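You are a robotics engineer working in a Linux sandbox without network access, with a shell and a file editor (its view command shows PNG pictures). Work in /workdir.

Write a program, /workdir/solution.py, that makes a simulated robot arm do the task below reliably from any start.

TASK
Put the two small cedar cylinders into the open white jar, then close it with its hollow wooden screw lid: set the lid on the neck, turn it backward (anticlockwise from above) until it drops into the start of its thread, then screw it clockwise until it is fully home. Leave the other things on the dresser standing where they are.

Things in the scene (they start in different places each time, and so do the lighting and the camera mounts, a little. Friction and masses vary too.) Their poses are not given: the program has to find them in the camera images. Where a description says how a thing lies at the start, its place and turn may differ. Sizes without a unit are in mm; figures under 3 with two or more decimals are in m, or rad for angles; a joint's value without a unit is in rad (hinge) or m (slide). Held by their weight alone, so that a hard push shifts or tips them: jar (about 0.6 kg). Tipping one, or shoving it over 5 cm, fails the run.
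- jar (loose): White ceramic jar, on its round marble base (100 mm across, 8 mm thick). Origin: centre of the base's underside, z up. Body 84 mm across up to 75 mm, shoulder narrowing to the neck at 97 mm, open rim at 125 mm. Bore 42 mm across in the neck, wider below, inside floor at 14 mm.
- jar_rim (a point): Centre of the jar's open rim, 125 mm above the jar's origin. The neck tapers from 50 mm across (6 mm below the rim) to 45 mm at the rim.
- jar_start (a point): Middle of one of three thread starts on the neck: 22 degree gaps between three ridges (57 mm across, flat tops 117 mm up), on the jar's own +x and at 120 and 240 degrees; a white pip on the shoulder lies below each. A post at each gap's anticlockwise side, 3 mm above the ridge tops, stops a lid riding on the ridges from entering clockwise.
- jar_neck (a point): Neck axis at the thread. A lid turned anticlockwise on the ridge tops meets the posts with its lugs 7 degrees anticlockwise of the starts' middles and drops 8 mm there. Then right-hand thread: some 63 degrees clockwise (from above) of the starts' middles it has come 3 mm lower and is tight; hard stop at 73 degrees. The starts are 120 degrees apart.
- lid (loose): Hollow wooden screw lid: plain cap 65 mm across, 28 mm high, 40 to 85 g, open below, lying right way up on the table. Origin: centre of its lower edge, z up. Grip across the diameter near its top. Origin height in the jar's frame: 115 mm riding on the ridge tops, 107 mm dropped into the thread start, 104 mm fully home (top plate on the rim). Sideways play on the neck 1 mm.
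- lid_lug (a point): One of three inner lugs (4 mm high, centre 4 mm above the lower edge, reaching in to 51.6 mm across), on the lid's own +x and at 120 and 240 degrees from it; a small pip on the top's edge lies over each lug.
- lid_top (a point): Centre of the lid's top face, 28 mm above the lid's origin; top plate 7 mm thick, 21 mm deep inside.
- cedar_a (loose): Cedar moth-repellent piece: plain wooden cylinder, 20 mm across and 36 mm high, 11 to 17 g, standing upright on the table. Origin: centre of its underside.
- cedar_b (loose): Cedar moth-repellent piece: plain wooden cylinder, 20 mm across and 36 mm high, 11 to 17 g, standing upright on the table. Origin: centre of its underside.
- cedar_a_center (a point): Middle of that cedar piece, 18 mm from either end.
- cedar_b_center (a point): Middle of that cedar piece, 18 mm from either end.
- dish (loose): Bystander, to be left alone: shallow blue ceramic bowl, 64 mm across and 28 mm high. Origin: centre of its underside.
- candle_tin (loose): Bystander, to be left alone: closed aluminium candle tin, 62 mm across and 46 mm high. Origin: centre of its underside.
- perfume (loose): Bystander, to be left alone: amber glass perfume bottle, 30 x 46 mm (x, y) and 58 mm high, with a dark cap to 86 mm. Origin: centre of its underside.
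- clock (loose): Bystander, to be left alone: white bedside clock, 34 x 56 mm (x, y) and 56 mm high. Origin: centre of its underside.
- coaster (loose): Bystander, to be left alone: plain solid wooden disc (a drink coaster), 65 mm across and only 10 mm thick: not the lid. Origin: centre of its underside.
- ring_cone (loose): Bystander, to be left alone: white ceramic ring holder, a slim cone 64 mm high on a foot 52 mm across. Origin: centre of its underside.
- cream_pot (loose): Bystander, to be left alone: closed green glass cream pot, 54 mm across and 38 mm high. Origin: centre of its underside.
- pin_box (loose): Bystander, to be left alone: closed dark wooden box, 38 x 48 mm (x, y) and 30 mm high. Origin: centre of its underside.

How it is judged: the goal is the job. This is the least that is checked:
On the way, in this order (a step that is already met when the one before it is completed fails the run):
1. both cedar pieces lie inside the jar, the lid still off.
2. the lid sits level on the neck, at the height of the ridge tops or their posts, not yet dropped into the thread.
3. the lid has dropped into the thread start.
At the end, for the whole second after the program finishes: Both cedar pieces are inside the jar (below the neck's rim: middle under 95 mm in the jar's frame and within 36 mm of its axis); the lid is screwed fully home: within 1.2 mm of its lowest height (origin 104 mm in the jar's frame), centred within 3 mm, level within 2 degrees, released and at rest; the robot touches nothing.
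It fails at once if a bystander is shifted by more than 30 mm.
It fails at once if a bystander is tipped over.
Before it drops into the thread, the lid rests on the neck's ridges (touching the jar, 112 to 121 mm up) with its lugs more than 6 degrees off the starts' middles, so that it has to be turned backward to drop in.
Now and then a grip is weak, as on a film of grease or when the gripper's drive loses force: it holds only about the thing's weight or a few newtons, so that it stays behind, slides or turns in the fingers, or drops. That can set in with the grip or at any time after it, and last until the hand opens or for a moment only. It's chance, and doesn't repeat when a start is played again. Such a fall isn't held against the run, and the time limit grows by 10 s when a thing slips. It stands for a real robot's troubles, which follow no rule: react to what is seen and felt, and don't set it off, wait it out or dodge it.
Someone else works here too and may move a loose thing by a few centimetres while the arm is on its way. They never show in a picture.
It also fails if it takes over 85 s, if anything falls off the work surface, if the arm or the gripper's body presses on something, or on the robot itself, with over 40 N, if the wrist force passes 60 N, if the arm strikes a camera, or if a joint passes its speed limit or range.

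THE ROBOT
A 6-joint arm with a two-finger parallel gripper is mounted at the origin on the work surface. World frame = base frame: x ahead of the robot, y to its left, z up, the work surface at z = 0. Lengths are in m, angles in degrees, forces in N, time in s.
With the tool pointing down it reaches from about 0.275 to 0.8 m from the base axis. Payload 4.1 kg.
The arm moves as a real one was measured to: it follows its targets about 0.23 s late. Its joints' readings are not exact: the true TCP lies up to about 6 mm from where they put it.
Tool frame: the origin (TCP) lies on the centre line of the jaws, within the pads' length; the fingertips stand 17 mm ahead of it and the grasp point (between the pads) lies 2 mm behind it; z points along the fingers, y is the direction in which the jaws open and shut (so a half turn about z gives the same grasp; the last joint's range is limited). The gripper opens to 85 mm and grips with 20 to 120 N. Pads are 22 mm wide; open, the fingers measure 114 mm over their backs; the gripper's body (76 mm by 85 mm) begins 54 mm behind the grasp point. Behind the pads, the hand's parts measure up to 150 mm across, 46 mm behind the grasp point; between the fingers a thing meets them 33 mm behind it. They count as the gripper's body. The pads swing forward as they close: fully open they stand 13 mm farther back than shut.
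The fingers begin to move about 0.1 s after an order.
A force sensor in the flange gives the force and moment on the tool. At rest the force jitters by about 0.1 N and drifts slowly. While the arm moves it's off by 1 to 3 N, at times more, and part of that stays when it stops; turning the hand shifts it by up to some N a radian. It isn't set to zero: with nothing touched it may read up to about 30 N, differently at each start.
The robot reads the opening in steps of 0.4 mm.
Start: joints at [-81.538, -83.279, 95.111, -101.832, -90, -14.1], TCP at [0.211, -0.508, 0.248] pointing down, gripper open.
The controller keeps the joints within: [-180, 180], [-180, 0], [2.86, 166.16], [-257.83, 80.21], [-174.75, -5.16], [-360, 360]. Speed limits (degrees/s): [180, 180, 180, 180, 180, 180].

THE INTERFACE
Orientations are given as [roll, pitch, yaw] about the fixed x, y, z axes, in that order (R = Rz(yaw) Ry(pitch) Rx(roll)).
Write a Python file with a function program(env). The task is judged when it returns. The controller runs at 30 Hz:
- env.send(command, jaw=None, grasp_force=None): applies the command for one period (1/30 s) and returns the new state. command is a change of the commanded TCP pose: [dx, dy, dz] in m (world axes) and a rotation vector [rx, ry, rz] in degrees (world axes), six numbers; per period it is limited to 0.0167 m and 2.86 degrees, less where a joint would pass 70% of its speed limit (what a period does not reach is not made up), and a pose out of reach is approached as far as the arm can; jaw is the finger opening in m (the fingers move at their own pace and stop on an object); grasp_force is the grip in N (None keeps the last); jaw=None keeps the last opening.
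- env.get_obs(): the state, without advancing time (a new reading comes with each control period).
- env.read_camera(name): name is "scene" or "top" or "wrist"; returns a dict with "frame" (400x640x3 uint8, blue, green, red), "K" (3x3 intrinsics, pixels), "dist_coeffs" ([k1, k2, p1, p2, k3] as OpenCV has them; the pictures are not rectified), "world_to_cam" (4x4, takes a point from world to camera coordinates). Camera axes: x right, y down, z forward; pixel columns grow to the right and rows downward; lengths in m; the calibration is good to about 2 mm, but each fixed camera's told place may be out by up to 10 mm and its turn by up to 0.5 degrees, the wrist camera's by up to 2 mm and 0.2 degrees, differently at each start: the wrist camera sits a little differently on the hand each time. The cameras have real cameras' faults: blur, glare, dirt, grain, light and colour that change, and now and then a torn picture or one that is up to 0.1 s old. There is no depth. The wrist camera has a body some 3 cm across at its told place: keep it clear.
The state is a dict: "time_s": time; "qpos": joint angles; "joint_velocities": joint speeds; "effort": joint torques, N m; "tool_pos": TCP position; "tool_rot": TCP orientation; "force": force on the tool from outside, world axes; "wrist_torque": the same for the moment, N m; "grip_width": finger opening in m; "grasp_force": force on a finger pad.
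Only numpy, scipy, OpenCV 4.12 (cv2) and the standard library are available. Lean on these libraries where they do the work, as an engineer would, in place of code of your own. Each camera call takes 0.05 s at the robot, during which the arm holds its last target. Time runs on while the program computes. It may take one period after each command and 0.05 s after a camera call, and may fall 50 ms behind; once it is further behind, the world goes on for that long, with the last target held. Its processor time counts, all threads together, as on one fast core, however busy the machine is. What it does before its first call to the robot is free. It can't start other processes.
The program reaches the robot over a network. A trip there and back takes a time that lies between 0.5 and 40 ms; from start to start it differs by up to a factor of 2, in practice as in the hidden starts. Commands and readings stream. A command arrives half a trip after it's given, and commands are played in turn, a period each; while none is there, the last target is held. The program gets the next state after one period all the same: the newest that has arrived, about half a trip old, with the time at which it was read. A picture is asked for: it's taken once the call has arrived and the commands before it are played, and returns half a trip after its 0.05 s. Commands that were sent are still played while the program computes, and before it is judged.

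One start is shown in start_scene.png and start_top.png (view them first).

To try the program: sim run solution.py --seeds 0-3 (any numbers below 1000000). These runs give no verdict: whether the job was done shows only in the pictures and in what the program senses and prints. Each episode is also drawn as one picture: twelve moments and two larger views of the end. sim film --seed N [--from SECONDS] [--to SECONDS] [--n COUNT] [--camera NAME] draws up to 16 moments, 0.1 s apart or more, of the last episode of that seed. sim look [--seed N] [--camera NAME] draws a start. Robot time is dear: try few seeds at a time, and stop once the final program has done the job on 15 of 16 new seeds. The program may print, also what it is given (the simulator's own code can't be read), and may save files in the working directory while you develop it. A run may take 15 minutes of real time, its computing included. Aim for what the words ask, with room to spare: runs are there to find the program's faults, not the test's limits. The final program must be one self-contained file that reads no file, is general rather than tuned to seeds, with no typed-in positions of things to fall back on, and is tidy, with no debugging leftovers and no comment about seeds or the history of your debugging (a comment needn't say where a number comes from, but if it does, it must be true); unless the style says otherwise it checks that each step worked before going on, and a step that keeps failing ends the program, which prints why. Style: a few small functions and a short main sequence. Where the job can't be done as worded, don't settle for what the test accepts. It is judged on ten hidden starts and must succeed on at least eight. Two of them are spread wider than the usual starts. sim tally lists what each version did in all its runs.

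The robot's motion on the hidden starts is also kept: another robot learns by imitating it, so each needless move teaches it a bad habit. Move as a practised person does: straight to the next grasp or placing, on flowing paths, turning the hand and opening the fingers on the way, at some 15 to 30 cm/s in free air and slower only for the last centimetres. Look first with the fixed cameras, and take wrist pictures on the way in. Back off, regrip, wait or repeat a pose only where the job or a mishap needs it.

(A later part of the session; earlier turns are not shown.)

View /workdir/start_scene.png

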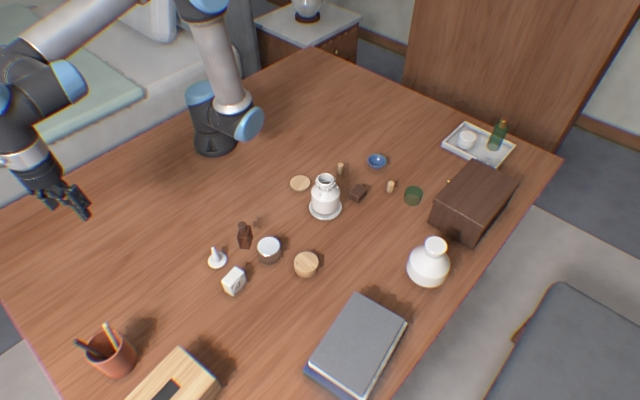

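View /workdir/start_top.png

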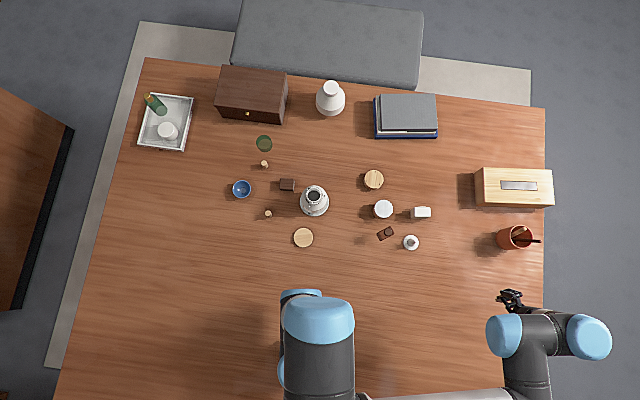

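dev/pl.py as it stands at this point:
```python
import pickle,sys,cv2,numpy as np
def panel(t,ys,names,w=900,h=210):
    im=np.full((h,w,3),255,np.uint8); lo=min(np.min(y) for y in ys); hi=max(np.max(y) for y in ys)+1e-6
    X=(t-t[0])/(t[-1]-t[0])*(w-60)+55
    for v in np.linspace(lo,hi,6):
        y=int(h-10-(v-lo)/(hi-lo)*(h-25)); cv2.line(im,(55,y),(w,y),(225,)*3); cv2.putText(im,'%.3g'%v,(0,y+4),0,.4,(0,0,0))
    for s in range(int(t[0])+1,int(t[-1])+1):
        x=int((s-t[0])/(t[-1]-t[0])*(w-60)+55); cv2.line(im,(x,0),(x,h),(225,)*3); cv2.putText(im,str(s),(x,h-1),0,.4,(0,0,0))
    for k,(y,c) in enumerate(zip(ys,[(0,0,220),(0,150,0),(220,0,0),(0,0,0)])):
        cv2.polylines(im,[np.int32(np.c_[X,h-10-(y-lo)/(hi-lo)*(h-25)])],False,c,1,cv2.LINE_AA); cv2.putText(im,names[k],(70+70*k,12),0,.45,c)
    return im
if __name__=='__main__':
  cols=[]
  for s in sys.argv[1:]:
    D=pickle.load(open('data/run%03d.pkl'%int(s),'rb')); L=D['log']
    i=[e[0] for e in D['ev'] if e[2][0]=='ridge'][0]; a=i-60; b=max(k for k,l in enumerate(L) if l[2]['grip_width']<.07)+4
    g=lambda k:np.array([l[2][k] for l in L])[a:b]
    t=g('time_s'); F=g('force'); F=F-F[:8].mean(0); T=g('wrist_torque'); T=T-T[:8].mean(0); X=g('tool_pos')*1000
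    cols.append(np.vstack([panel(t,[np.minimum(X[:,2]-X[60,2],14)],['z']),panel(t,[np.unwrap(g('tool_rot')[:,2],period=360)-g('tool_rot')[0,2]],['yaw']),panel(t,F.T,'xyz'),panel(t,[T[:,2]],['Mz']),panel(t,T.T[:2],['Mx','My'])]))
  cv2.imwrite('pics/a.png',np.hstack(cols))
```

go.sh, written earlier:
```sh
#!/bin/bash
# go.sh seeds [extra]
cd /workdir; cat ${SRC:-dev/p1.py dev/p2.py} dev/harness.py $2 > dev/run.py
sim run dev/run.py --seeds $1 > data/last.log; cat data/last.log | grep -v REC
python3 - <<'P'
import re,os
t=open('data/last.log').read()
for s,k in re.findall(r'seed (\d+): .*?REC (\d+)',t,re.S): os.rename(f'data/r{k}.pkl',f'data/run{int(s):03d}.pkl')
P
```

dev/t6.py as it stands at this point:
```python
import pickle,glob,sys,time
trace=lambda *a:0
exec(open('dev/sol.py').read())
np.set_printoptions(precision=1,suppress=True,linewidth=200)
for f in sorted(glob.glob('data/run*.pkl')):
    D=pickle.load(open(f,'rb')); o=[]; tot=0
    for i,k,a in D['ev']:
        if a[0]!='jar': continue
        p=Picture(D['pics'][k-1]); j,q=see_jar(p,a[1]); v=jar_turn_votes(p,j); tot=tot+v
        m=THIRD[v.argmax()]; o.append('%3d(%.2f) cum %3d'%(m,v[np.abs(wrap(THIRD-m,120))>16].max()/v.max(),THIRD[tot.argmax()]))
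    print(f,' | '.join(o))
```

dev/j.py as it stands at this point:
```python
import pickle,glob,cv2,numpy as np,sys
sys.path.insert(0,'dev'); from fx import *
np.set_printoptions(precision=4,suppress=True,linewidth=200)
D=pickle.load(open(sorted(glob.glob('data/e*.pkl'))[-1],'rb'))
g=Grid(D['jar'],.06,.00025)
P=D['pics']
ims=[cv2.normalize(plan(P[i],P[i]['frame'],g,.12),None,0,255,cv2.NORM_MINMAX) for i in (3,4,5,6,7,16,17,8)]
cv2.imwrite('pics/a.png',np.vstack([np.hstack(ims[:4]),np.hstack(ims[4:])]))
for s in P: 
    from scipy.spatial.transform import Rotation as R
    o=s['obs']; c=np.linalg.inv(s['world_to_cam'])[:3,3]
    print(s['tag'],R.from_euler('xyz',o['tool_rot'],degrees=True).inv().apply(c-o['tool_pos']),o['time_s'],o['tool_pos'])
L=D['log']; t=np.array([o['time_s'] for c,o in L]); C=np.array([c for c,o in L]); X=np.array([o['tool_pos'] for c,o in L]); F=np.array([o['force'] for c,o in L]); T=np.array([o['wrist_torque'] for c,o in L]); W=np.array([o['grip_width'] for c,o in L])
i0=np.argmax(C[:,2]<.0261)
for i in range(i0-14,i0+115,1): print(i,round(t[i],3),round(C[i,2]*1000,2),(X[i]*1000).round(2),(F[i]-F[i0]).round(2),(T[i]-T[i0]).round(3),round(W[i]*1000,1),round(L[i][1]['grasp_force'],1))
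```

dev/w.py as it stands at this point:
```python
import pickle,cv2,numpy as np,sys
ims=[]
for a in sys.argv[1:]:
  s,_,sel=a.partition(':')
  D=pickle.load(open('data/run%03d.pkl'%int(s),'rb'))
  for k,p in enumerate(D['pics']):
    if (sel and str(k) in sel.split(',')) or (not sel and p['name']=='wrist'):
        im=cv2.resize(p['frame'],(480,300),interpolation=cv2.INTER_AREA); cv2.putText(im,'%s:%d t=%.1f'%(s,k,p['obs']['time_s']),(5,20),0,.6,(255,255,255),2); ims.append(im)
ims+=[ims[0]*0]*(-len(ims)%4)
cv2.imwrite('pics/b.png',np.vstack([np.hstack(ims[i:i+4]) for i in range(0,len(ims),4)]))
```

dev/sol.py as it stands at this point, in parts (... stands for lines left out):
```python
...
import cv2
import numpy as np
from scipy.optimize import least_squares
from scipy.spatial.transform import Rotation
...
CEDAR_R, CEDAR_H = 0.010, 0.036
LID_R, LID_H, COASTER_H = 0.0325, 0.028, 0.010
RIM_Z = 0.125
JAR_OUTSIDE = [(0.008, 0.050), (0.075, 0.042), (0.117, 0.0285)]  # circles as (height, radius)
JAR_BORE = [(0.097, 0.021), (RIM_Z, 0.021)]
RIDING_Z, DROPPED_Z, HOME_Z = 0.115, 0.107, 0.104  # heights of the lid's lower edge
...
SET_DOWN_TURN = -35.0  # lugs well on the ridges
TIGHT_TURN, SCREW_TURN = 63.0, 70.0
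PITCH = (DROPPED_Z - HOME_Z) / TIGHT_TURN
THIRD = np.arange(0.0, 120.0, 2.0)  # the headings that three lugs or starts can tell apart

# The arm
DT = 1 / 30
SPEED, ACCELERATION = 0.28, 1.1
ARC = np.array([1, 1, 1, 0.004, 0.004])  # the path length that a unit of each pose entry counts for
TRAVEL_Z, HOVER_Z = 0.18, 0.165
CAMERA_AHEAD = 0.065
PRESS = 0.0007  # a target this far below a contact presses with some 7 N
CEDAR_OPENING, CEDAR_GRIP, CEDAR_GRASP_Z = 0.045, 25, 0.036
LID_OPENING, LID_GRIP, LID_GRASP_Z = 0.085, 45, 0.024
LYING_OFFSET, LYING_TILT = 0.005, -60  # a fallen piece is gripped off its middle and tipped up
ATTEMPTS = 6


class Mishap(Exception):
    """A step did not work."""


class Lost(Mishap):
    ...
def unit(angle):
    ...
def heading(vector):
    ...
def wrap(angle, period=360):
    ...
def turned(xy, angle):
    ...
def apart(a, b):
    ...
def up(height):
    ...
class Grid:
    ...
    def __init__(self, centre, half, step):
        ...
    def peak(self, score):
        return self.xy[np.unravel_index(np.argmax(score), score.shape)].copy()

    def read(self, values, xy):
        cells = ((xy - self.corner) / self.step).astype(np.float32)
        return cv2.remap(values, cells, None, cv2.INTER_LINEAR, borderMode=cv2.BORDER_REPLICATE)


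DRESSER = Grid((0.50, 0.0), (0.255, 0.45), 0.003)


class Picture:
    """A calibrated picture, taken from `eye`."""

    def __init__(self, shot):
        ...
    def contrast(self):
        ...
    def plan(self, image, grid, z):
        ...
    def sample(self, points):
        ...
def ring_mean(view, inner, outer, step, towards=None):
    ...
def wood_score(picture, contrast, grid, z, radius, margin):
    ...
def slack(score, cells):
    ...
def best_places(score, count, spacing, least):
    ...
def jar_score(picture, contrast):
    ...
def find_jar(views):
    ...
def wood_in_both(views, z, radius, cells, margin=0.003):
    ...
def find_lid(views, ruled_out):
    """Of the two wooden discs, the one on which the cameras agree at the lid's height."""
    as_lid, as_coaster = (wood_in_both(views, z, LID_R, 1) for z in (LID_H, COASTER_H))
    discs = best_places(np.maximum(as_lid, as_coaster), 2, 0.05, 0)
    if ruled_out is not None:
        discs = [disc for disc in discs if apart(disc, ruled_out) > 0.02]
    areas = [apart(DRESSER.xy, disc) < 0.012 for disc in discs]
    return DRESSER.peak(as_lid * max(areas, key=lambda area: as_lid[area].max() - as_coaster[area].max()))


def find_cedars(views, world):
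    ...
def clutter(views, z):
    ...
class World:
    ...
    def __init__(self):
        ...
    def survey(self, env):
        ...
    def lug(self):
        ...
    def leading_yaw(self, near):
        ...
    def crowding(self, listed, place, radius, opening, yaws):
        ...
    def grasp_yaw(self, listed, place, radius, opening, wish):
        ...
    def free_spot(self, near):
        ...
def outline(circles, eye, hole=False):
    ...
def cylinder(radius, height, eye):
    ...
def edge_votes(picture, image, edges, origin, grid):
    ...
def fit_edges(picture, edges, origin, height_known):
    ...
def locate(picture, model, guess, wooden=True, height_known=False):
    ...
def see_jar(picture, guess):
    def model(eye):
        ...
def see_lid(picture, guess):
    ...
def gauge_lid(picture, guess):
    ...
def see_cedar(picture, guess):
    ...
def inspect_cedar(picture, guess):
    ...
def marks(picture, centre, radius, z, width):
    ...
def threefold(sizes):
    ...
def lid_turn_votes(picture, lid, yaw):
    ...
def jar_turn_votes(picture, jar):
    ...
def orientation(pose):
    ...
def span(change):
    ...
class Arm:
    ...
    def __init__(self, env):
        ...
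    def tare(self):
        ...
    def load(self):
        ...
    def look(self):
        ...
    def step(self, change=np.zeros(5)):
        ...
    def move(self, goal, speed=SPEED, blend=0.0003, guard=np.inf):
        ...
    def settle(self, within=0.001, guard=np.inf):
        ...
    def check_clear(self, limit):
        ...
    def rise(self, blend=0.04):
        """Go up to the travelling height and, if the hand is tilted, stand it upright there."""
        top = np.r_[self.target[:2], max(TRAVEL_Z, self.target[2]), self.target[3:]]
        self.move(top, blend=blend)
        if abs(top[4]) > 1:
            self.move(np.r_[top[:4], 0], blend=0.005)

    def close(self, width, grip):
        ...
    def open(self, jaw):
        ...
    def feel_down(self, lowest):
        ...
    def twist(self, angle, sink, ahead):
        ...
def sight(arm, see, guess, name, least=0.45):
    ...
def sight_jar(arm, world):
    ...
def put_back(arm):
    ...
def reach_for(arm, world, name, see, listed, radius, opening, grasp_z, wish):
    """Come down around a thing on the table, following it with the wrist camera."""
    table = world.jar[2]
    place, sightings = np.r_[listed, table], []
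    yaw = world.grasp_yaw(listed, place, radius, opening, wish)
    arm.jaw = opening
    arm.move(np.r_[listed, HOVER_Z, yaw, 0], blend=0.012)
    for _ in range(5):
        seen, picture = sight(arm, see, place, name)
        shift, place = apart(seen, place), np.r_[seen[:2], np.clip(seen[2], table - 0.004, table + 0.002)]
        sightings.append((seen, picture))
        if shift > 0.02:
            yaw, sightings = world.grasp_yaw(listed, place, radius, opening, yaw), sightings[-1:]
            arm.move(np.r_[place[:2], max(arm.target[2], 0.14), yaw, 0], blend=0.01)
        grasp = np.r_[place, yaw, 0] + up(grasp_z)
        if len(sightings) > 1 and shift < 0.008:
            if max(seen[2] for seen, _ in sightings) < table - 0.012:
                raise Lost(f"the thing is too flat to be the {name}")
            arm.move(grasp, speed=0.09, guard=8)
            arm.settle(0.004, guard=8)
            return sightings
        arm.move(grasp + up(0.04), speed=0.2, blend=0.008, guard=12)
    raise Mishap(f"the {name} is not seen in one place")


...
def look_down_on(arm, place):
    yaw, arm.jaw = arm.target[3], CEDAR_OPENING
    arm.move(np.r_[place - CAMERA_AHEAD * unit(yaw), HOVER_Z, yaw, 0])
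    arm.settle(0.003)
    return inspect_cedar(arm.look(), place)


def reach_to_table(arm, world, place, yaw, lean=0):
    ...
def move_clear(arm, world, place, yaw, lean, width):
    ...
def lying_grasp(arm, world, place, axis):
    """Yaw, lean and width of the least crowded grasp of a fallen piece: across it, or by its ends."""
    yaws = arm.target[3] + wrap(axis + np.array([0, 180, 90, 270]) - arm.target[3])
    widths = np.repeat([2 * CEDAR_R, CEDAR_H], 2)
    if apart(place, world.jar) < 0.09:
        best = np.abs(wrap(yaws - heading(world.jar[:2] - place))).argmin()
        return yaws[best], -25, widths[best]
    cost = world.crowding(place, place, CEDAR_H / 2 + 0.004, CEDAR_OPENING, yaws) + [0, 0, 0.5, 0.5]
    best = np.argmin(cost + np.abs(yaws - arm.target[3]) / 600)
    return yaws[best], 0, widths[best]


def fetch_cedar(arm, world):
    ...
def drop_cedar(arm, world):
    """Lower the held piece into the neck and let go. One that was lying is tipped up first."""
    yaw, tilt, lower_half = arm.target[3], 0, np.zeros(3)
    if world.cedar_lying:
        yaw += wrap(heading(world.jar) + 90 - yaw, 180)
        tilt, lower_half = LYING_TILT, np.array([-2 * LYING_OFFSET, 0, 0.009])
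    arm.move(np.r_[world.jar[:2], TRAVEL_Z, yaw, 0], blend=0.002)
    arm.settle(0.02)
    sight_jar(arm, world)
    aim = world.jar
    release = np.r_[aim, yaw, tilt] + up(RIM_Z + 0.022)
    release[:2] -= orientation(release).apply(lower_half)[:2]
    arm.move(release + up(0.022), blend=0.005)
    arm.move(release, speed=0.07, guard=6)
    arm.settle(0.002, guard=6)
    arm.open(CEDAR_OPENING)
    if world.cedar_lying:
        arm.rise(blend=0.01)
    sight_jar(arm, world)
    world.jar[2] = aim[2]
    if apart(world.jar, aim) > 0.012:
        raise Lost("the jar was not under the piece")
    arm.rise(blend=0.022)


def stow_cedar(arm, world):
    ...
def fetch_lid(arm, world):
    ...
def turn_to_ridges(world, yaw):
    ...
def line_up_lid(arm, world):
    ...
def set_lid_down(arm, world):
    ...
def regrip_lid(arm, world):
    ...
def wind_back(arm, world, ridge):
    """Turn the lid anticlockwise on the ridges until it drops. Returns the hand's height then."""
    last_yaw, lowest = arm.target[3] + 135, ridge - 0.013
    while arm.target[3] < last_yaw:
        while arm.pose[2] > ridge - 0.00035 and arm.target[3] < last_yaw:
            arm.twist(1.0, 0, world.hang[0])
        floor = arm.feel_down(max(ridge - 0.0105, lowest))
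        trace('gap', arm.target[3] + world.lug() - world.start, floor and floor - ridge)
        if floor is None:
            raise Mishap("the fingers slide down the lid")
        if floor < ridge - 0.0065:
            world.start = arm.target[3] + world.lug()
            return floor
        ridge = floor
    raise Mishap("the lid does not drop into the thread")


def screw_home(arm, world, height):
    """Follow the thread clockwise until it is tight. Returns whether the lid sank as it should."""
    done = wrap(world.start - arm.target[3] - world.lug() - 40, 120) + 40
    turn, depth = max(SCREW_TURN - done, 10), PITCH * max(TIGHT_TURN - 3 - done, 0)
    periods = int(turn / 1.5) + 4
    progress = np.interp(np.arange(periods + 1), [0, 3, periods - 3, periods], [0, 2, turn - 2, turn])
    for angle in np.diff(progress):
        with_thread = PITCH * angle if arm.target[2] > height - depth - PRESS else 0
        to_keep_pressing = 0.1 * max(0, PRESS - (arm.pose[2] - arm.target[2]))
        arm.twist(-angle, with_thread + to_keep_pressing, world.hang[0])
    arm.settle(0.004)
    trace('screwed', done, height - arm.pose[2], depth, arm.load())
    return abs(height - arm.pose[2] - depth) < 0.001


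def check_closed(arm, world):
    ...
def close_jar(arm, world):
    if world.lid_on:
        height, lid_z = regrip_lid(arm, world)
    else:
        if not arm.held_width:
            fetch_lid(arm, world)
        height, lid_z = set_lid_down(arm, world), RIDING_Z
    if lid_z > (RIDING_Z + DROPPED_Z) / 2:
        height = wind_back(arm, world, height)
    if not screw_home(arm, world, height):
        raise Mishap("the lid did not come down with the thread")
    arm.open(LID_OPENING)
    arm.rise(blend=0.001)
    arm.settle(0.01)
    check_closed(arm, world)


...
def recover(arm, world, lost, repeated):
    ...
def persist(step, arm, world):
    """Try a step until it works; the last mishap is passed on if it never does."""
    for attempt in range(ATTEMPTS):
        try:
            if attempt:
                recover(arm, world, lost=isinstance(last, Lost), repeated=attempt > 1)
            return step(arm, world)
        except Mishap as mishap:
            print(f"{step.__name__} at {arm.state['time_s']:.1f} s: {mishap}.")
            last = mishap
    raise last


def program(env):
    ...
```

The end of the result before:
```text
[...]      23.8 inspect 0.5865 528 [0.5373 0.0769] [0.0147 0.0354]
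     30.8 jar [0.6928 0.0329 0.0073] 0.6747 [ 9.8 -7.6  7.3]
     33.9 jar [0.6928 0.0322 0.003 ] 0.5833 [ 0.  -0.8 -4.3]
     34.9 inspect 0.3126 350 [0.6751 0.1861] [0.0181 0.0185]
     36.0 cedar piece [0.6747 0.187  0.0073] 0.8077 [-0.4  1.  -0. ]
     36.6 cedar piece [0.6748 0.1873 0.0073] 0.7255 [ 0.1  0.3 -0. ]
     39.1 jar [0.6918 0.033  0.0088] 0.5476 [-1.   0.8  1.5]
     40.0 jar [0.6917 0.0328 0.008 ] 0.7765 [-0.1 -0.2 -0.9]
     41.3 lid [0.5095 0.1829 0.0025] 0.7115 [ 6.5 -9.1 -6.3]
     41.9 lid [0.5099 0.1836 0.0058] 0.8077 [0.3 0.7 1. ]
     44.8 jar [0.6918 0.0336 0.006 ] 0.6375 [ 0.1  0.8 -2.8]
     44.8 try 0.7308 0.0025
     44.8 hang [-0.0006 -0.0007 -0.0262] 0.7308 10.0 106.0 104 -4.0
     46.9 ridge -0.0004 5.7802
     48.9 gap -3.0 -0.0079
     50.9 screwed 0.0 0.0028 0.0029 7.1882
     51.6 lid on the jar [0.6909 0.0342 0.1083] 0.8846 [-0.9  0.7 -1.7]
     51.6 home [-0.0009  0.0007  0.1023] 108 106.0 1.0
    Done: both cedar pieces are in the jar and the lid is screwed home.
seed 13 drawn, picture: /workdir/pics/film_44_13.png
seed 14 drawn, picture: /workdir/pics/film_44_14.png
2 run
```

```bash
cd /workdir; cat > dev/pk.py <<'E'
import pickle,sys,numpy as np
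for s in sys.argv[1:]:
    D=pickle.load(open('data/run%03d.pkl'%int(s),'rb')); L=D['log']
    F=np.array([l[2]['force'] for l in L]); d=np.linalg.norm(F-np.r_[F[:10],F[:-10]],axis=1); o=[]
    for _ in range(3):
        i=d.argmax(); o.append('%.0fN t=%.1f z=%.0f w=%.0f'%(d[i],L[i][2]['time_s'],1000*L[i][2]['tool_pos'][2],1000*L[i][2]['grip_width'])); d[max(0,i-40):i+40]=0
    print(s,o,[k-1 for i,k,a in D['ev'] if a[0]=='hang'])
E
python3 dev/pk.py 12 13 14; sim film --seed 14 --from 14 --to 34 --n 16
cat > dev/f_lid.py <<'E'

def stow_cedar(arm,world): world.stowed+=1
_st={'n':0,'k':0,'turn':0.}
def _fault(s,c,jaw,f):
    if not s.log: return c,jaw,f
    o=s.log[-1][2]; held=jaw==0.0 and .06<o['grip_width']<.067; tags=[e[2][0] for e in s.ev]
    if _st['n']==0 and held:
        if MODE=='drop' and o['tool_pos'][2]>.15: _st.update(n=1,k=6)
        if MODE=='stay' and c[2]>.002: _st.update(n=1,k=14)
        if MODE=='wind' and 'ridge' in tags:
            _st['turn']+=c[5]
            if _st['turn']>8: _st.update(n=1,k=999)
        if MODE=='screw' and 'gap' in tags:
            _st['turn']-=c[5]
            if _st['turn']>15: _st.update(n=1,k=20)
    if jaw: _st['k']=0
    if _st['k']>0: _st['k']-=1; jaw=0.0665
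    return c,jaw,f
E
for m in drop:15 stay:16 wind:17 screw:18; do (cat dev/f_lid.py; echo "MODE='${m%:*}'") > dev/f_x.py; echo == $m; dev/go.sh ${m#*:} dev/f_x.py; done
```

```text
12 ['25N t=16.0 z=19 w=45', '15N t=38.3 z=137 w=63', '14N t=36.4 z=145 w=63'] [17]
13 ['30N t=28.7 z=18 w=45', '25N t=22.1 z=22 w=54', '20N t=17.2 z=18 w=54'] [18]
14 ['28N t=28.6 z=19 w=45', '24N t=22.0 z=24 w=54', '18N t=43.4 z=44 w=63'] [18]
picture: /workdir/pics/part_1_14.png
== drop:15
seed 15: ran (27.08 s, 0.74 s of it while the program computed)
  peaks (forces smoothed over 0.04 s; joint_speed as a share of its limit): {'wrist_N': 12.23, 'joint_speed': 0.29}
  printed:
      3.9 lid [0.4464 0.3736 0.0042] 0.6923 [0.4 1.6 4.2]
      4.6 lid [0.4464 0.3743 0.0052] 0.8039 [-0.   0.7  3.2]
    close_jar at 7.0 s: the thing slipped out of the fingers.
     14.1 lid [0.467  0.3276 0.0033] 0.6538 [3.  0.6 3.3]
     14.7 lid [0.4669 0.3279 0.0053] 0.7647 [-0.   0.3  3.3]
     18.2 jar [ 0.5374 -0.0435  0.0059] 0.5375 [ 4.4 -3.   5.9]
     18.2 try 0.8269 0.01
     18.2 hang [ 0.0003  0.0018 -0.0222] 0.8269 76.0 90.0 90 -42.0
     20.9 ridge -0.0016 8.3356
     23.0 gap -1.9998 -0.0078
     24.9 screwed 0.0 0.0029 0.0029 9.443
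     25.7 lid on the jar [ 0.5362 -0.0439  0.1091] 0.8846 [-1.2 -0.4 -0.8]
     25.7 home [-0.0012 -0.0004  0.1032] 90 90.0 1.0
    Done: both cedar pieces are in the jar and the lid is screwed home.
seed 15 drawn, picture: /workdir/pics/film_45_15.png
1 run
== stay:16
seed 16: ran (27.8 s, 0.87 s of it while the program computed)
  peaks (forces smoothed over 0.04 s; joint_speed as a share of its limit): {'wrist_N': 10.95, 'joint_speed': 0.31}; upsets: ['cedar_a was moved 20 mm at 3.5 s']
  printed:
      3.6 lid [0.5685 0.24   0.0036] 0.7255 [2.5 6.  3.6]
      4.2 lid [ 0.5692  0.2418 -0.0017] 0.7692 [ 0.8  1.8 -3.7]
    close_jar at 6.1 s: the thing slipped out of the fingers.
     13.3 lid [0.5695 0.2409 0.0024] 0.6154 [3.5 3.9 2.4]
     13.9 lid [0.5695 0.2409 0.0057] 0.7885 [ 0.  -0.1  3.7]
     17.3 jar [ 0.5779 -0.1085  0.0061] 0.575 [2.9 2.5 6.1]
     17.3 try 0.8039 0.005
     17.3 hang [-0.0002  0.0002 -0.0208] 0.8039 66.0 28.0 28 -56.0
     20.6 ridge None 2.3233
    close_jar at 20.6 s: the fingers slide down the lid.
     20.8 lid on the jar [ 0.5783 -0.1079  0.1198] 0.7115 [0.4 0.6 4.7]
     21.7 regrip [0.0004 0.0006 0.1137] 24.0 -0.0003
     23.7 gap -7.0 -0.008
     25.7 screwed 0.0 0.0028 0.0029 9.0522
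     26.4 lid on the jar [ 0.5779 -0.1085  0.109 ] 0.7885 [ 0.  -0.  -1.1]
     26.4 home [ 0.     -0.      0.1029] 28 24.0 1.0
    Done: both cedar pieces are in the jar and the lid is screwed home.
seed 16 drawn, picture: /workdir/pics/film_46_16.png
1 run
== wind:17
seed 17: ran (18.67 s, 0.3 s of it while the program computed)
  peaks (forces smoothed over 0.04 s; joint_speed as a share of its limit): {'wrist_N': 13.68, 'joint_speed': 0.32}
  printed:
      2.6 lid [ 0.3713 -0.314   0.0056] 0.9608 [ 3.3 -8.   5.6]
      3.2 lid [ 0.3708 -0.3143  0.0049] 0.8654 [-0.5 -0.2  2.9]
      6.7 jar [0.5208 0.0664 0.0052] 0.7 [ 5.8 -1.1  5.2]
      6.7 try 0.902 0.0049
      6.7 hang [-0.      0.0001 -0.0224] 0.902 72.0 28.0 28 -48.0
      9.5 ridge -0.0007 8.0172
     11.3 gap -17.9999 None
    close_jar at 11.3 s: the fingers slide down the lid.
     11.5 lid on the jar [0.5208 0.0663 0.12  ] 0.6538 [ 0.  -0.2  5.7]
     12.6 regrip [ 0.     -0.0002  0.1147] 24.0 -0.0002
     14.6 gap 3.0001 -0.0081
     16.5 screwed 0.0 0.0028 0.0029 9.8789
     17.3 lid on the jar [0.5211 0.066  0.1087] 0.9231 [ 0.3 -0.5 -0.5]
     17.3 home [ 0.0003 -0.0005  0.1035] 18 24.0 1.0
    Done: both cedar pieces are in the jar and the lid is screwed home.
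seed 17 drawn, picture: /workdir/pics/film_47_17.png
1 run
== screw:18
seed 18: ran (19.41 s, 0.4 s of it while the program computed)
  peaks (forces smoothed over 0.04 s; joint_speed as a share of its limit): {'wrist_N': 13.07, 'joint_speed': 0.35}
  printed:
      3.9 lid [0.5807 0.3202 0.0042] 0.7692 [-0.3  8.2  4.2]
      4.6 lid [0.5771 0.3136 0.006 ] 0.7692 [-3.6 -6.5  4. ]
      7.4 jar [0.4797 0.1354 0.0048] 0.7625 [-2.3  0.4  4.8]
      7.4 try 0.7843 0.0048
      7.4 hang [ 0.     -0.0002 -0.0209] 0.7843 90.0 116.0 118 -30.0
      9.7 ridge -0.0002 7.0687
     11.6 gap -6.0 -0.0081
     13.6 screwed 0.0 0.0038 0.0029 0.5703
     14.3 lid on the jar [0.4798 0.1347 0.1097] 0.8627 [ 0.1 -0.7  0.9]
     14.3 home [ 0.0001 -0.0007  0.1049] 28 116.0 0.4212
    close_jar at 14.3 s: the lid turned in the fingers.
     14.6 lid on the jar [0.4798 0.1348 0.1102] 0.8269 [ 0.1 -0.6 -3.5]
     16.1 regrip [ 0.0001 -0.0006  0.1055] 28.0 0.0007
     17.3 screwed 38.0 0.0009 0.001 11.9395
     18.0 lid on the jar [0.4799 0.1347 0.1115] 0.9038 [ 0.2 -0.7  2.7]
     18.0 home [ 0.0002 -0.0007  0.1067] 28 28.0 1.0
    Done: both cedar pieces are in the jar and the lid is screwed home.
seed 18 drawn, picture: /workdir/pics/film_48_18.png
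1 run
```

View /workdir/pics/part_1_14.png

```bash
cd /workdir; cat > dev/in.py <<'E'
import pickle,sys
trace=lambda *a:0
exec(open('dev/sol.py').read())
ims=[]
for s in sys.argv[1:]:
    D=pickle.load(open('data/run%03d.pkl'%int(s),'rb')); ev=D['ev']
    k=[k for i,k,a in ev if a[0]=='hang'][-1]; jar=[a[1] for i,k,a in ev if a[0]=='jar'][-1]
    p=Picture(D['pics'][k-1]); im=p.plan(p.colour,Grid(jar,.036,.0003),.1); im=(255*(im/im.max())**.5).astype(np.uint8)
    cv2.putText(im,s,(3,18),0,.7,(0,0,255),2); ims.append(im)
ims+=[ims[0]*0]*(-len(ims)%8)
cv2.imwrite('pics/a.png',np.vstack([np.hstack(ims[i:i+8]) for i in range(0,len(ims),8)]))
E
python3 dev/in.py 8 9 10 11 12 13 14
cat > dev/sp.py <<'E'
import pickle,sys,cv2,numpy as np
sys.path.insert(0,'dev'); from pl import panel
rows=[]
for s in sys.argv[1:]:
    L=pickle.load(open('data/run%03d.pkl'%int(s),'rb'))['log']; g=lambda k:np.array([l[2][k] for l in L])
    t,i=np.unique(g('time_s'),return_index=True); X=g('tool_pos')[i]; v=np.linalg.norm(np.gradient(X,t,axis=0),axis=1); w=np.abs(np.gradient(np.unwrap(g('tool_rot')[i,2],period=360),t))*.004
    rows.append(panel(t,[v,w,X[:,2],g('grip_width')[i]],['v','yawrate','z','jaw'],1900,300))
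cv2.imwrite('pics/b.png',np.vstack(rows))
E
python3 dev/sp.py 8 10 11
```

View /workdir/pics/a.png

View /workdir/pics/b.png

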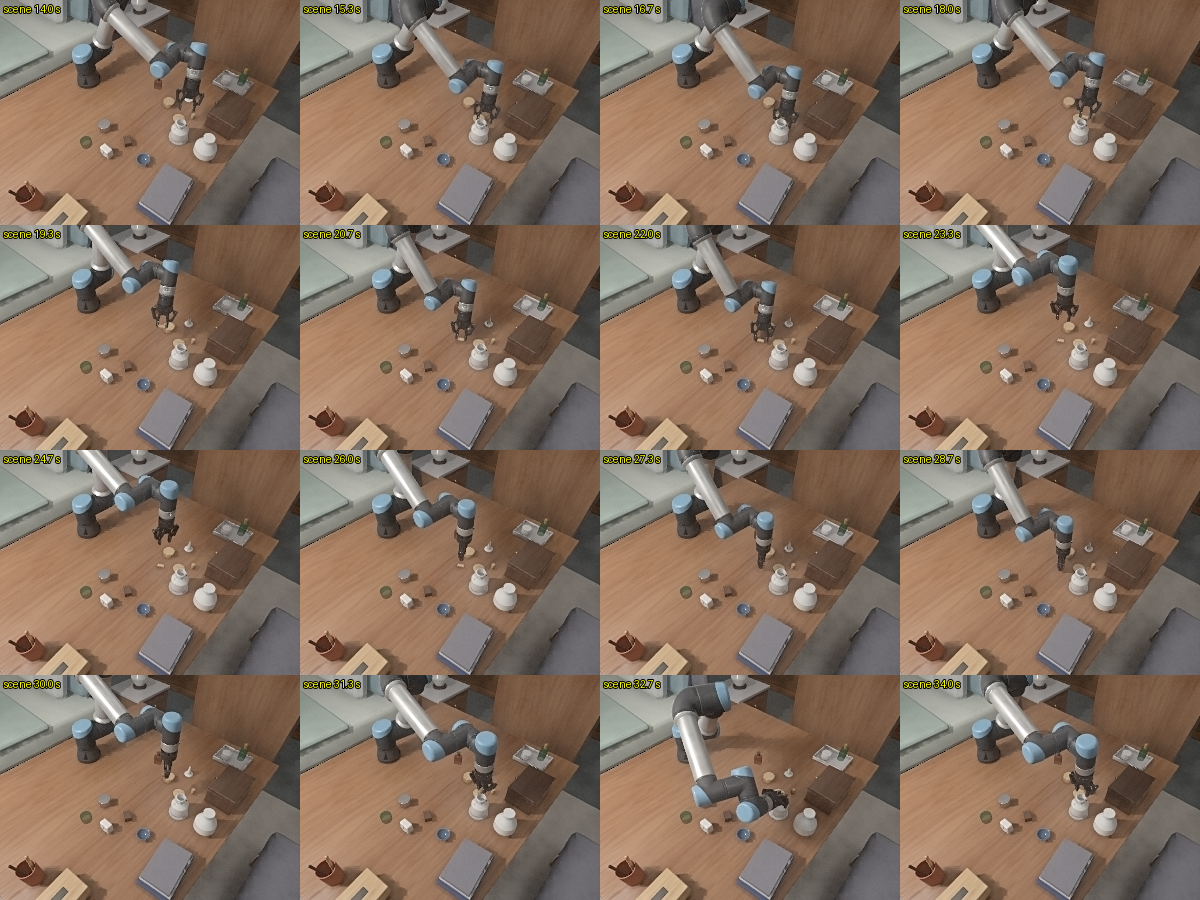

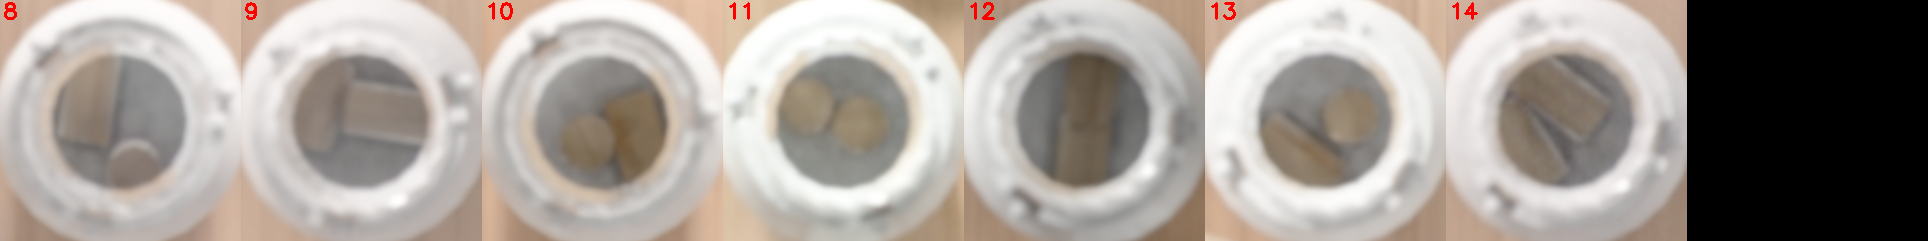

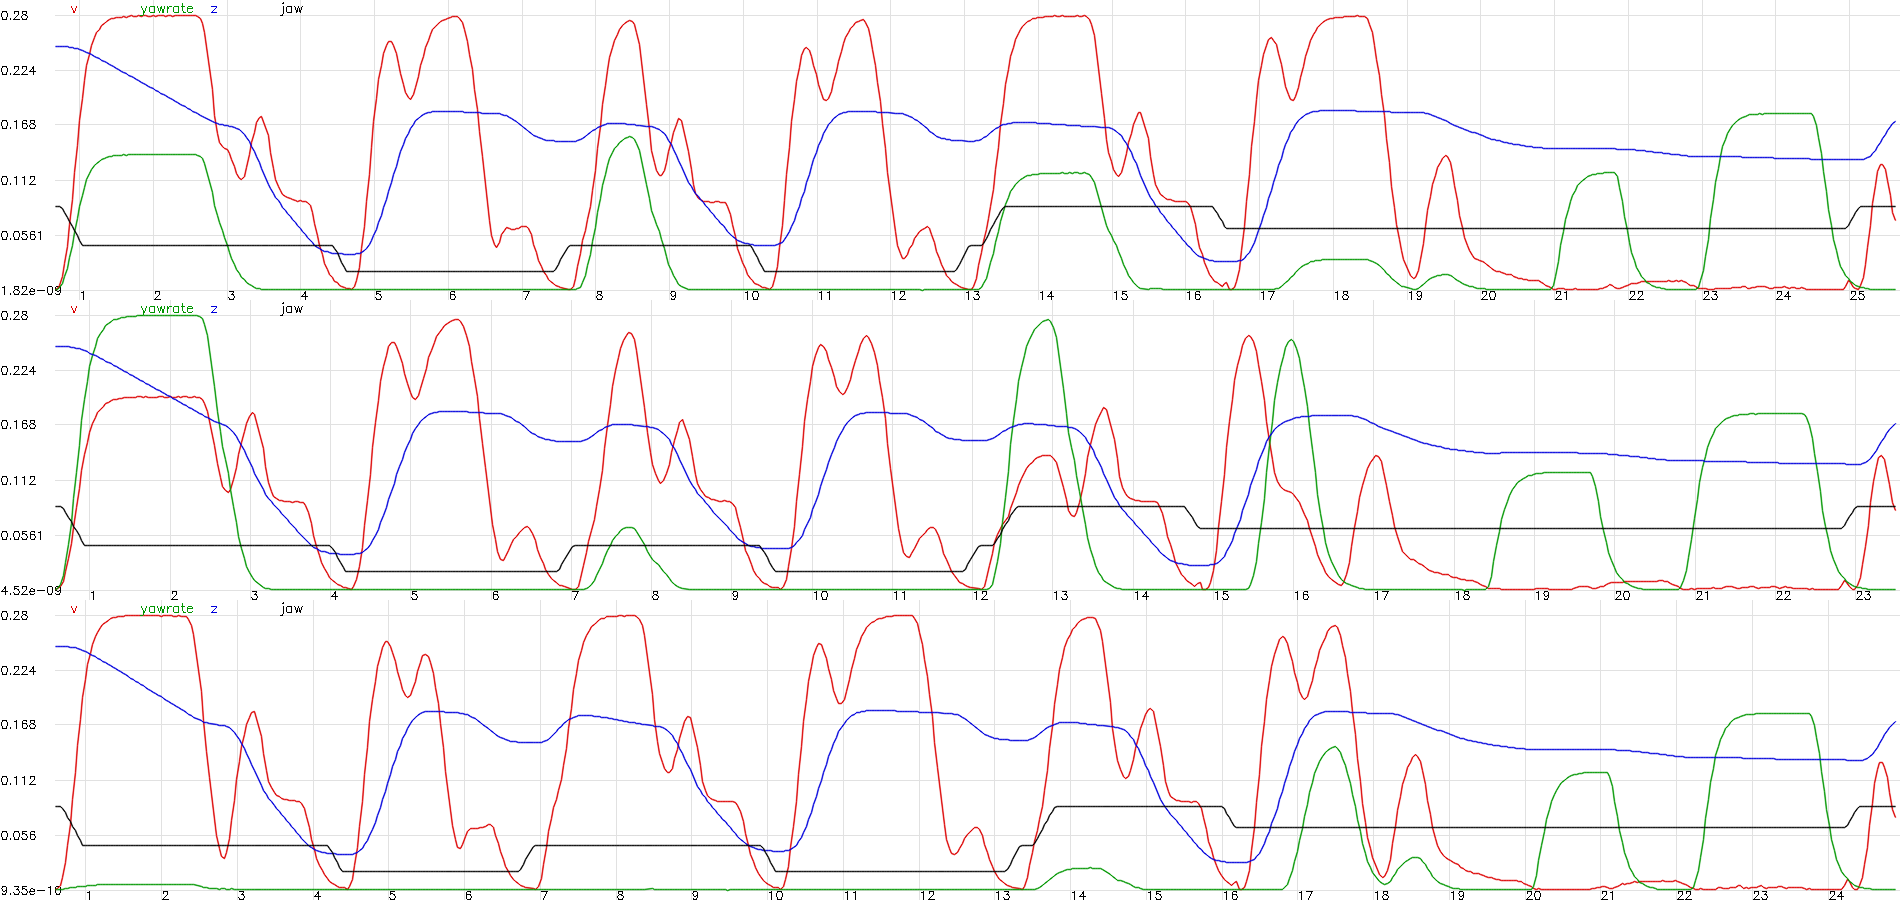

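```bash
cd /workdir; python3 - <<'E'
s=open('dev/sol.py').read()
def R(a,b,n=1):
    global s
    assert s.count(a)==n,(a,s.count(a)); s=s.replace(a,b)
R("TRAVEL_Z, HOVER_Z = 0.18, 0.165","TRAVEL_Z, HOVER_Z = 0.188, 0.165")
R("Grid((0.50, 0.0), (0.255, 0.45), 0.003)","Grid((0.495, 0.0), (0.26, 0.47), 0.003)")
R("if apart(disc, ruled_out) > 0.02]","if apart(disc, ruled_out) > 0.02] or discs")
R('''        """Go up to the travelling height and, if the hand is tilted, stand it upright there."""''','''        """Go up to the travelling height and, if the hand is empty, stand it upright there."""''')
R("if abs(top[4]) > 1:","if abs(top[4]) > 1 and not self.held_width:")
R("        if shift > 0.02:","        if shift > 0.015:")
R('''        grasp = np.r_[place, yaw, 0] + up(grasp_z)
''','''        towards_jar = (world.jar - place)[:2]
        lean = -12 * np.sign(towards_jar @ unit(yaw)) if np.linalg.norm(towards_jar) < BESIDE_JAR else 0
        grasp = np.r_[place, yaw, lean] + up(grasp_z)
''')
R('''    """Come down around a thing on the table, following it with the wrist camera."""''','''    """Come down around a thing on the table, following it with the wrist camera. Returns the sightings."""''')
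R("ATTEMPTS = 6","BESIDE_JAR = 0.078  # nearer than this to the jar's axis, the hand leans away from it\nATTEMPTS = 6")
R("if apart(place, world.jar) < 0.09:","if apart(place, world.jar) < BESIDE_JAR + 0.012:")
R('''    yaw, tilt, lower_half = arm.target[3], 0, np.zeros(3)
''','''    yaw, tilt, lower_half = arm.target[3], arm.gripped_at[4], np.zeros(3)
''')
R('''    arm.move(np.r_[world.jar[:2], TRAVEL_Z, yaw, 0], blend=0.002)
    arm.settle(0.02)
''','''    arm.move(np.r_[world.jar[:2], TRAVEL_Z, yaw, arm.gripped_at[4]], blend=0.002)
    arm.settle(0.013)
''')
R("up(RIM_Z + 0.022)","up(RIM_Z + 0.023)")
R('''    arm.rise(blend=0.022)''','''    arm.rise(blend=0.028)''')
R('''    return abs(height - arm.pose[2] - depth) < 0.001
''','''    sunk = height - arm.pose[2]
    print(f"Screwed {turn:.0f} degrees clockwise; the lid came {1000 * sunk:.1f} mm lower.")
    if abs(sunk - depth) > 0.0007:
        raise Mishap("the lid did not come down with the thread")
''')
R(''' Returns whether the lid sank as it should."""''','''"""''')
R('''    if not screw_home(arm, world, height):
        raise Mishap("the lid did not come down with the thread")
''','''    screw_home(arm, world, height)
''')
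R('''    arm.settle(0.01)
    check_closed''','''    arm.settle(0.003)
    check_closed''')
R('''    last_yaw, lowest = arm.target[3] + 135, ridge - 0.013
''','''    first_yaw, lowest = arm.target[3], ridge - 0.013
    last_yaw = first_yaw + 135
''')
R('''            world.start = arm.target[3] + world.lug()
''','''            print(f"Turned {arm.target[3] - first_yaw:.0f} degrees back; the lid dropped {1000 * (ridge - floor):.1f} mm.")
            world.start = arm.target[3] + world.lug()
''')
R('''    for attempt in range(ATTEMPTS):
        try:
            if attempt:
''','''    last = None
    for attempt in range(ATTEMPTS):
        try:
            if last:
''')
open('dev/sol.py','w').write(s)
E
cat > dev/t8.py <<'E'
import pickle,glob
trace=lambda *a:0
exec(open('dev/sol.py').read())
np.set_printoptions(precision=3,suppress=True,linewidth=200)
class Env:
    def __init__(s,D,k): s.D=D; s.k=k
    def read_camera(s,n): return s.D[n][s.k]
for f in sorted(glob.glob('data/s0*.pkl')):
    D=pickle.load(open(f,'rb')); W=[]
    for k in (0,1):
        w=World(); w.survey(Env(D,k)); W.append(w)
    a,b=W; print(f[-7:-4],a.jar[:2],a.lid,np.array(a.cedars[:2]).ravel(),len(a.cedars),'diff mm',round(1000*max(apart(a.jar,b.jar),apart(a.lid,b.lid),*[apart(np.array(b.cedars[:2]),c).min() for c in a.cedars[:2]])), 'minjar',round(1000*min(apart(c,a.jar) for c in a.cedars[:2])),round(1000*apart(a.lid,a.jar)))
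E
python3 dev/t8.py
cat > dev/f_a.py <<'E'

# leaning grasp, first piece stays behind, second is let go over the neck, lugs set on the gaps
BESIDE_JAR=0.1
_st={'n':0,'k':0}
def _fault(s,c,jaw,f):
    if not s.log: return c,jaw,f
    o=s.log[-1][2]; held=jaw==0.0 and .015<o['grip_width']<.025; tags=[e[2][0] for e in s.ev]
    if held and _st['n']==0 and c[2]>.001: _st.update(n=1,k=7)
    if held and _st['n']==1 and tags.count('jar')==3 and c[2]<0 and o['tool_pos'][2]<.175: _st.update(n=2,k=5)
    if _st['k']>0: _st['k']-=1; jaw=0.024
    return c,jaw,f
_t=turn_to_ridges
def turn_to_ridges(w,y): return _t(w,y)+33
E
cat > dev/f_b.py <<'E'

# the neck is taken to be 18 mm from where it is, for the first piece and twice for the lid
_l=line_up_lid; _n=[0,0]
def line_up_lid(a,w):
    r=_l(a,w); _n[0]+=1
    return r+([.018,0,0,0,0] if _n[0]<=2 else 0)
_s=sight_jar
def sight_jar(a,w):
    p=_s(a,w); _n[1]+=1
    if _n[1]==1: w.jar=w.jar+[0,.02,0]
    return p
E
dev/go.sh 21 dev/f_a.py;  dev/go.sh 19 dev/f_b.py; python3 dev/pk.py 21 19; python3 dev/in.py 21 19
```

View /workdir/pics/a.png

```text
000 [0.651 0.092] [ 0.396 -0.225] [ 0.627 -0.162  0.405 -0.132] 2 diff mm 0 minjar 255 406
001 [ 0.605 -0.035] [0.543 0.177] [ 0.36   0.339  0.519 -0.069] 4 diff mm 0 minjar 92 220
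002 [ 0.529 -0.015] [0.39  0.177] [ 0.627  0.231  0.528 -0.255] 2 diff mm 0 minjar 240 237
003 [0.556 0.08 ] [ 0.405 -0.192] [ 0.636 -0.213  0.456  0.288] 2 diff mm 0 minjar 231 311
004 [ 0.584 -0.102] [ 0.513 -0.237] [0.621 0.099 0.558 0.243] 4 diff mm 0 minjar 204 152
005 [ 0.651 -0.002] [ 0.486 -0.357] [ 0.504  0.282  0.492 -0.12 ] 3 diff mm 0 minjar 198 392
006 [0.543 0.072] [ 0.501 -0.171] [ 0.654 -0.213  0.636  0.105] 2 diff mm 3 minjar 99 247
007 [0.627 0.139] [ 0.63  -0.249] [0.504 0.318 0.438 0.312] 3 diff mm 3 minjar 217 389
008 [0.607 0.057] [ 0.45  -0.327] [ 0.675 -0.228  0.435  0.201] 4 diff mm 0 minjar 225 415
009 [ 0.585 -0.003] [ 0.549 -0.201] [ 0.537  0.234  0.471 -0.387] 3 diff mm 9 minjar 242 201
010 [ 0.541 -0.036] [ 0.561 -0.147] [ 0.42  -0.228  0.501  0.12 ] 3 diff mm 0 minjar 161 113
011 [ 0.576 -0.045] [0.486 0.189] [ 0.396  0.249  0.432 -0.078] 4 diff mm 3 minjar 148 251
012 [0.454 0.083] [0.621 0.315] [ 0.597 -0.096  0.522  0.345] 2 diff mm 3 minjar 228 286
013 [ 0.558 -0.044] [0.615 0.078] [ 0.483 -0.183  0.456  0.195] 3 diff mm 3 minjar 158 134
014 [0.684 0.04 ] [0.504 0.192] [0.516 0.054 0.669 0.195] 4 diff mm 0 minjar 155 235
015 [ 0.532 -0.039] [0.444 0.375] [0.405 0.267 0.597 0.072] 4 diff mm 0 minjar 128 423
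016 [ 0.576 -0.111] [0.567 0.237] [0.627 0.183 0.552 0.345] 2 diff mm 0 minjar 298 348
017 [0.514 0.068] [ 0.366 -0.306] [ 0.444 -0.234  0.537  0.168] 3 diff mm 0 minjar 103 402
018 [0.483 0.135] [0.582 0.312] [ 0.54  -0.12   0.699 -0.123] 2 diff mm 0 minjar 261 203
019 [ 0.6   -0.026] [0.567 0.306] [ 0.342  0.282  0.54  -0.117] 3 diff mm 0 minjar 109 333
020 [ 0.44  -0.042] [0.528 0.054] [ 0.495 -0.162  0.552 -0.18 ] 3 diff mm 3 minjar 132 131
021 [0.48  0.081] [ 0.582 -0.138] [0.561 0.135 0.453 0.267] 2 diff mm 0 minjar 97 242
022 [0.553 0.015] [ 0.666 -0.213] [ 0.435 -0.057  0.363 -0.288] 2 diff mm 0 minjar 139 254
023 [0.513 0.066] [ 0.402 -0.243] [ 0.525 -0.222  0.471  0.273] 2 diff mm 0 minjar 211 328
seed 21: ran (59.28 s, 0.38 s of it while the program computed)
  peaks (forces smoothed over 0.04 s; joint_speed as a share of its limit): {'wrist_N': 38.91, 'joint_speed': 0.5}
  printed:
      3.3 cedar piece [ 0.5611  0.1289 -0.    ] 0.6346 [ 0.1 -6.1 -0. ]
      3.9 cedar piece [ 0.5616  0.129  -0.    ] 0.8431 [ 0.5  0.1 -0. ]
    stow_cedar at 5.5 s: the thing slipped out of the fingers.
      7.2 inspect 0.3797 319 [0.5619 0.1268] [0.0173 0.0177]
      7.6 cedar piece [ 0.5614  0.1272 -0.    ] 0.8077 [-0.5  0.4 -0. ]
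      8.2 cedar piece [ 0.5628  0.1283 -0.    ] 0.9038 [ 1.4  1.1 -0. ]
     10.7 jar [0.4805 0.0777 0.004 ] 0.6 [ 0.5 -3.3  4. ]
     11.7 jar [0.4807 0.0776 0.0044] 0.6543 [ 0.2 -0.1  0.4]
     13.6 inspect 0.4867 323 [0.4338 0.1916] [0.0115 0.0303]
    stow_cedar at 19.2 s: the fingers have no firm hold.
     20.9 inspect 0.4498 569 [0.428  0.1695] [0.0222 0.0264]
     21.8 cedar piece [0.4723 0.1367 0.004 ] 0.4 [ 44.3 -32.8   0. ]
     22.0 cedar piece [0.4733 0.14   0.004 ] 0.5111 [ 45.4 -29.5   0. ]
     23.2 cedar piece [0.5237 0.1529 0.004 ] 0.3846 [50.4 12.9 -0. ]
     23.4 cedar piece [0.4553 0.1988 0.004 ] 0.4231 [-18.   58.8   0. ]
     23.6 cedar piece [0.4937 0.1907 0.004 ] 0.3529 [20.4 50.7  0. ]
     23.8 cedar piece [0.4923 0.1892 0.004 ] 0.4615 [19.  49.2 -0. ]
     25.1 cedar piece [0.536 0.207 0.004] 0.4231 [43.7 17.8 -0. ]
     25.3 cedar piece [0.5241 0.2016 0.004 ] 0.2115 [31.7 12.4  0. ]
     25.5 cedar piece [0.5264 0.2027 0.004 ] 0.5192 [34.  13.5 -0. ]
     26.4 cedar piece [0.5031 0.1921 0.004 ] 0.4231 [-23.3 -10.5  -0. ]
     26.6 cedar piece [0.4994 0.2145 0.004 ] 0.5 [-27.   11.8   0. ]
     27.5 cedar piece [0.45   0.2601 0.004 ] 0.6923 [-49.4  45.6  -0. ]
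    stow_cedar at 28.8 s: the cedar piece is not seen in one place.
     30.2 inspect 0.5051 508 [0.4278 0.1682] [0.0213 0.025 ]
     30.8 cedar piece [0.4311 0.1169 0.004 ] 0.4118 [  3.3 -51.3  -0. ]
     31.0 cedar piece [0.4729 0.1399 0.004 ] 0.4348 [ 45.1 -28.3   0. ]
     31.2 cedar piece [0.432  0.1141 0.004 ] 0.2885 [  4.2 -54.1  -0. ]
     31.4 cedar piece [0.4732 0.1365 0.004 ] 0.5686 [ 45.4 -31.7   0. ]
     32.7 cedar piece [0.4733 0.1449 0.004 ] 0.3077 [0.1 8.5 0. ]
     32.9 cedar piece [0.4932 0.1924 0.004 ] 0.451 [20.  55.9  0. ]
     34.2 cedar piece [0.4674 0.1425 0.004 ] 0.4615 [-25.8 -49.9   0. ]
     35.5 cedar piece [0.4728 0.1426 0.004 ] 0.5192 [5.4 0.1 0. ]
    stow_cedar at 37.1 s: the fingers have no firm hold.
     39.1 inspect 0.6189 280 [0.4825 0.068 ] [0.0121 0.023 ]
    stow_cedar at 42.7 s: the hand met something on its way down.
     44.3 inspect 0.442 841 [0.4919 0.118 ] [0.0192 0.0601]
    stow_cedar at 51.0 s: the thing slipped out of the fingers.
     52.9 inspect 0.2507 362 [0.4738 0.1257] [0.01   0.0393]
    stow_cedar at 58.0 s: the thing slipped out of the fingers.
    Stopped after 6 tries: the thing slipped out of the fingers.
seed 21 drawn, picture: /workdir/pics/film_49_21.png
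1 run
seed 19: ran (42.04 s, 0.55 s of it while the program computed)
  peaks (forces smoothed over 0.04 s; joint_speed as a share of its limit): {'wrist_N': 30.22, 'joint_speed': 0.28}
  printed:
      2.6 cedar piece [ 0.5428 -0.1234 -0.    ] 0.7115 [ 2.8 -6.4 -0. ]
      3.2 cedar piece [ 0.5433 -0.1225 -0.    ] 0.8269 [ 0.5  0.8 -0. ]
      5.7 jar [ 0.6047 -0.0329  0.0046] 0.5952 [ 4.7 -7.4  4.6]
    stow_cedar at 6.4 s: the hand met something on its way down.
      6.7 jar [ 0.6048 -0.033   0.0029] 0.5976 [  0.1 -20.1  -1.7]
      7.9 jar [ 0.6046 -0.0331  0.0039] 0.6585 [-0.2 -0.1  1. ]
      9.7 cedar piece [0.3468 0.2771 0.0029] 0.5192 [ 4.8 -4.9 -0. ]
     10.2 cedar piece [0.3461 0.2788 0.0029] 0.7308 [-0.6  1.8 -0. ]
     13.8 jar [ 0.6046 -0.0333  0.0038] 0.5854 [ 0.1 -0.2  0.9]
     14.8 jar [ 0.6045 -0.033   0.004 ] 0.6667 [-0.2  0.2  0.2]
     16.4 lid [0.5722 0.3059 0.0005] 0.6667 [ 5.2 -0.1 -3.4]
     17.1 lid [0.5721 0.3056 0.0041] 0.8462 [-0.2 -0.3  3.6]
     20.4 jar [ 0.6045 -0.0334  0.0043] 0.65 [ 0.1 -0.4  0.5]
     20.4 try 0.8077 0.0045
     20.4 hang [ 0.0001  0.001  -0.024 ] 0.8077 80.0 46.0 46 0.0
    close_jar at 21.7 s: the hand met something on its way down.
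     22.6 jar [ 0.6047 -0.0329  0.0041] 0.7 [ 0.2  0.5 -0.2]
     22.6 try 0.7692 0.0047
     22.6 hang [-0.      0.0011 -0.0241] 0.7692 80.0 46.0 46 0.0
    close_jar at 23.9 s: the hand met something on its way down.
     29.3 lid [0.5732 0.3058 0.0032] 0.75 [ 1.2  0.3 -0.9]
     30.0 lid [0.5729 0.3061 0.0043] 0.8462 [-0.3  0.3  1.1]
     33.3 jar [ 0.6046 -0.0334  0.004 ] 0.7125 [-0.1 -0.5 -0.1]
     33.3 try 0.8846 0.0044
     33.3 hang [-0.0002  0.001  -0.0242] 0.8846 80.0 42.0 42 0.0
     35.3 ridge 0.0002 7.0666
     37.7 gap 4.0 -0.008
    Turned 39 degrees back; the lid dropped 8.0 mm.
     39.6 screwed 0.0 0.0028 0.0029 8.0434
    Screwed 70 degrees clockwise; the lid came 2.8 mm lower.
     40.6 lid on the jar [ 0.6045 -0.0338  0.1082] 0.8846 [-0.1 -0.4  0.2]
     40.6 home [-0.0001 -0.0004  0.1042] 42 42.0 1.0
    Done: both cedar pieces are in the jar and the lid is screwed home.
seed 19 drawn, picture: /workdir/pics/film_50_19.png
1 run
21 ['42N t=43.0 z=117 w=45', '24N t=19.6 z=27 w=45', '17N t=57.8 z=30 w=40'] []
19 ['37N t=6.4 z=160 w=19', '23N t=23.9 z=152 w=63', '21N t=21.7 z=152 w=63'] [14, 15, 18]
Traceback (most recent call last):
  File "/workdir/dev/in.py", line 7, in <module>
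    k=[k for i,k,a in ev if a[0]=='hang'][-1]; jar=[a[1] for i,k,a in ev if a[0]=='jar'][-1]
      ~~~~~~~~~~~~~~~~~~~~~~~~~~~~~~~~~~~^^^^
IndexError: list index out of range
```

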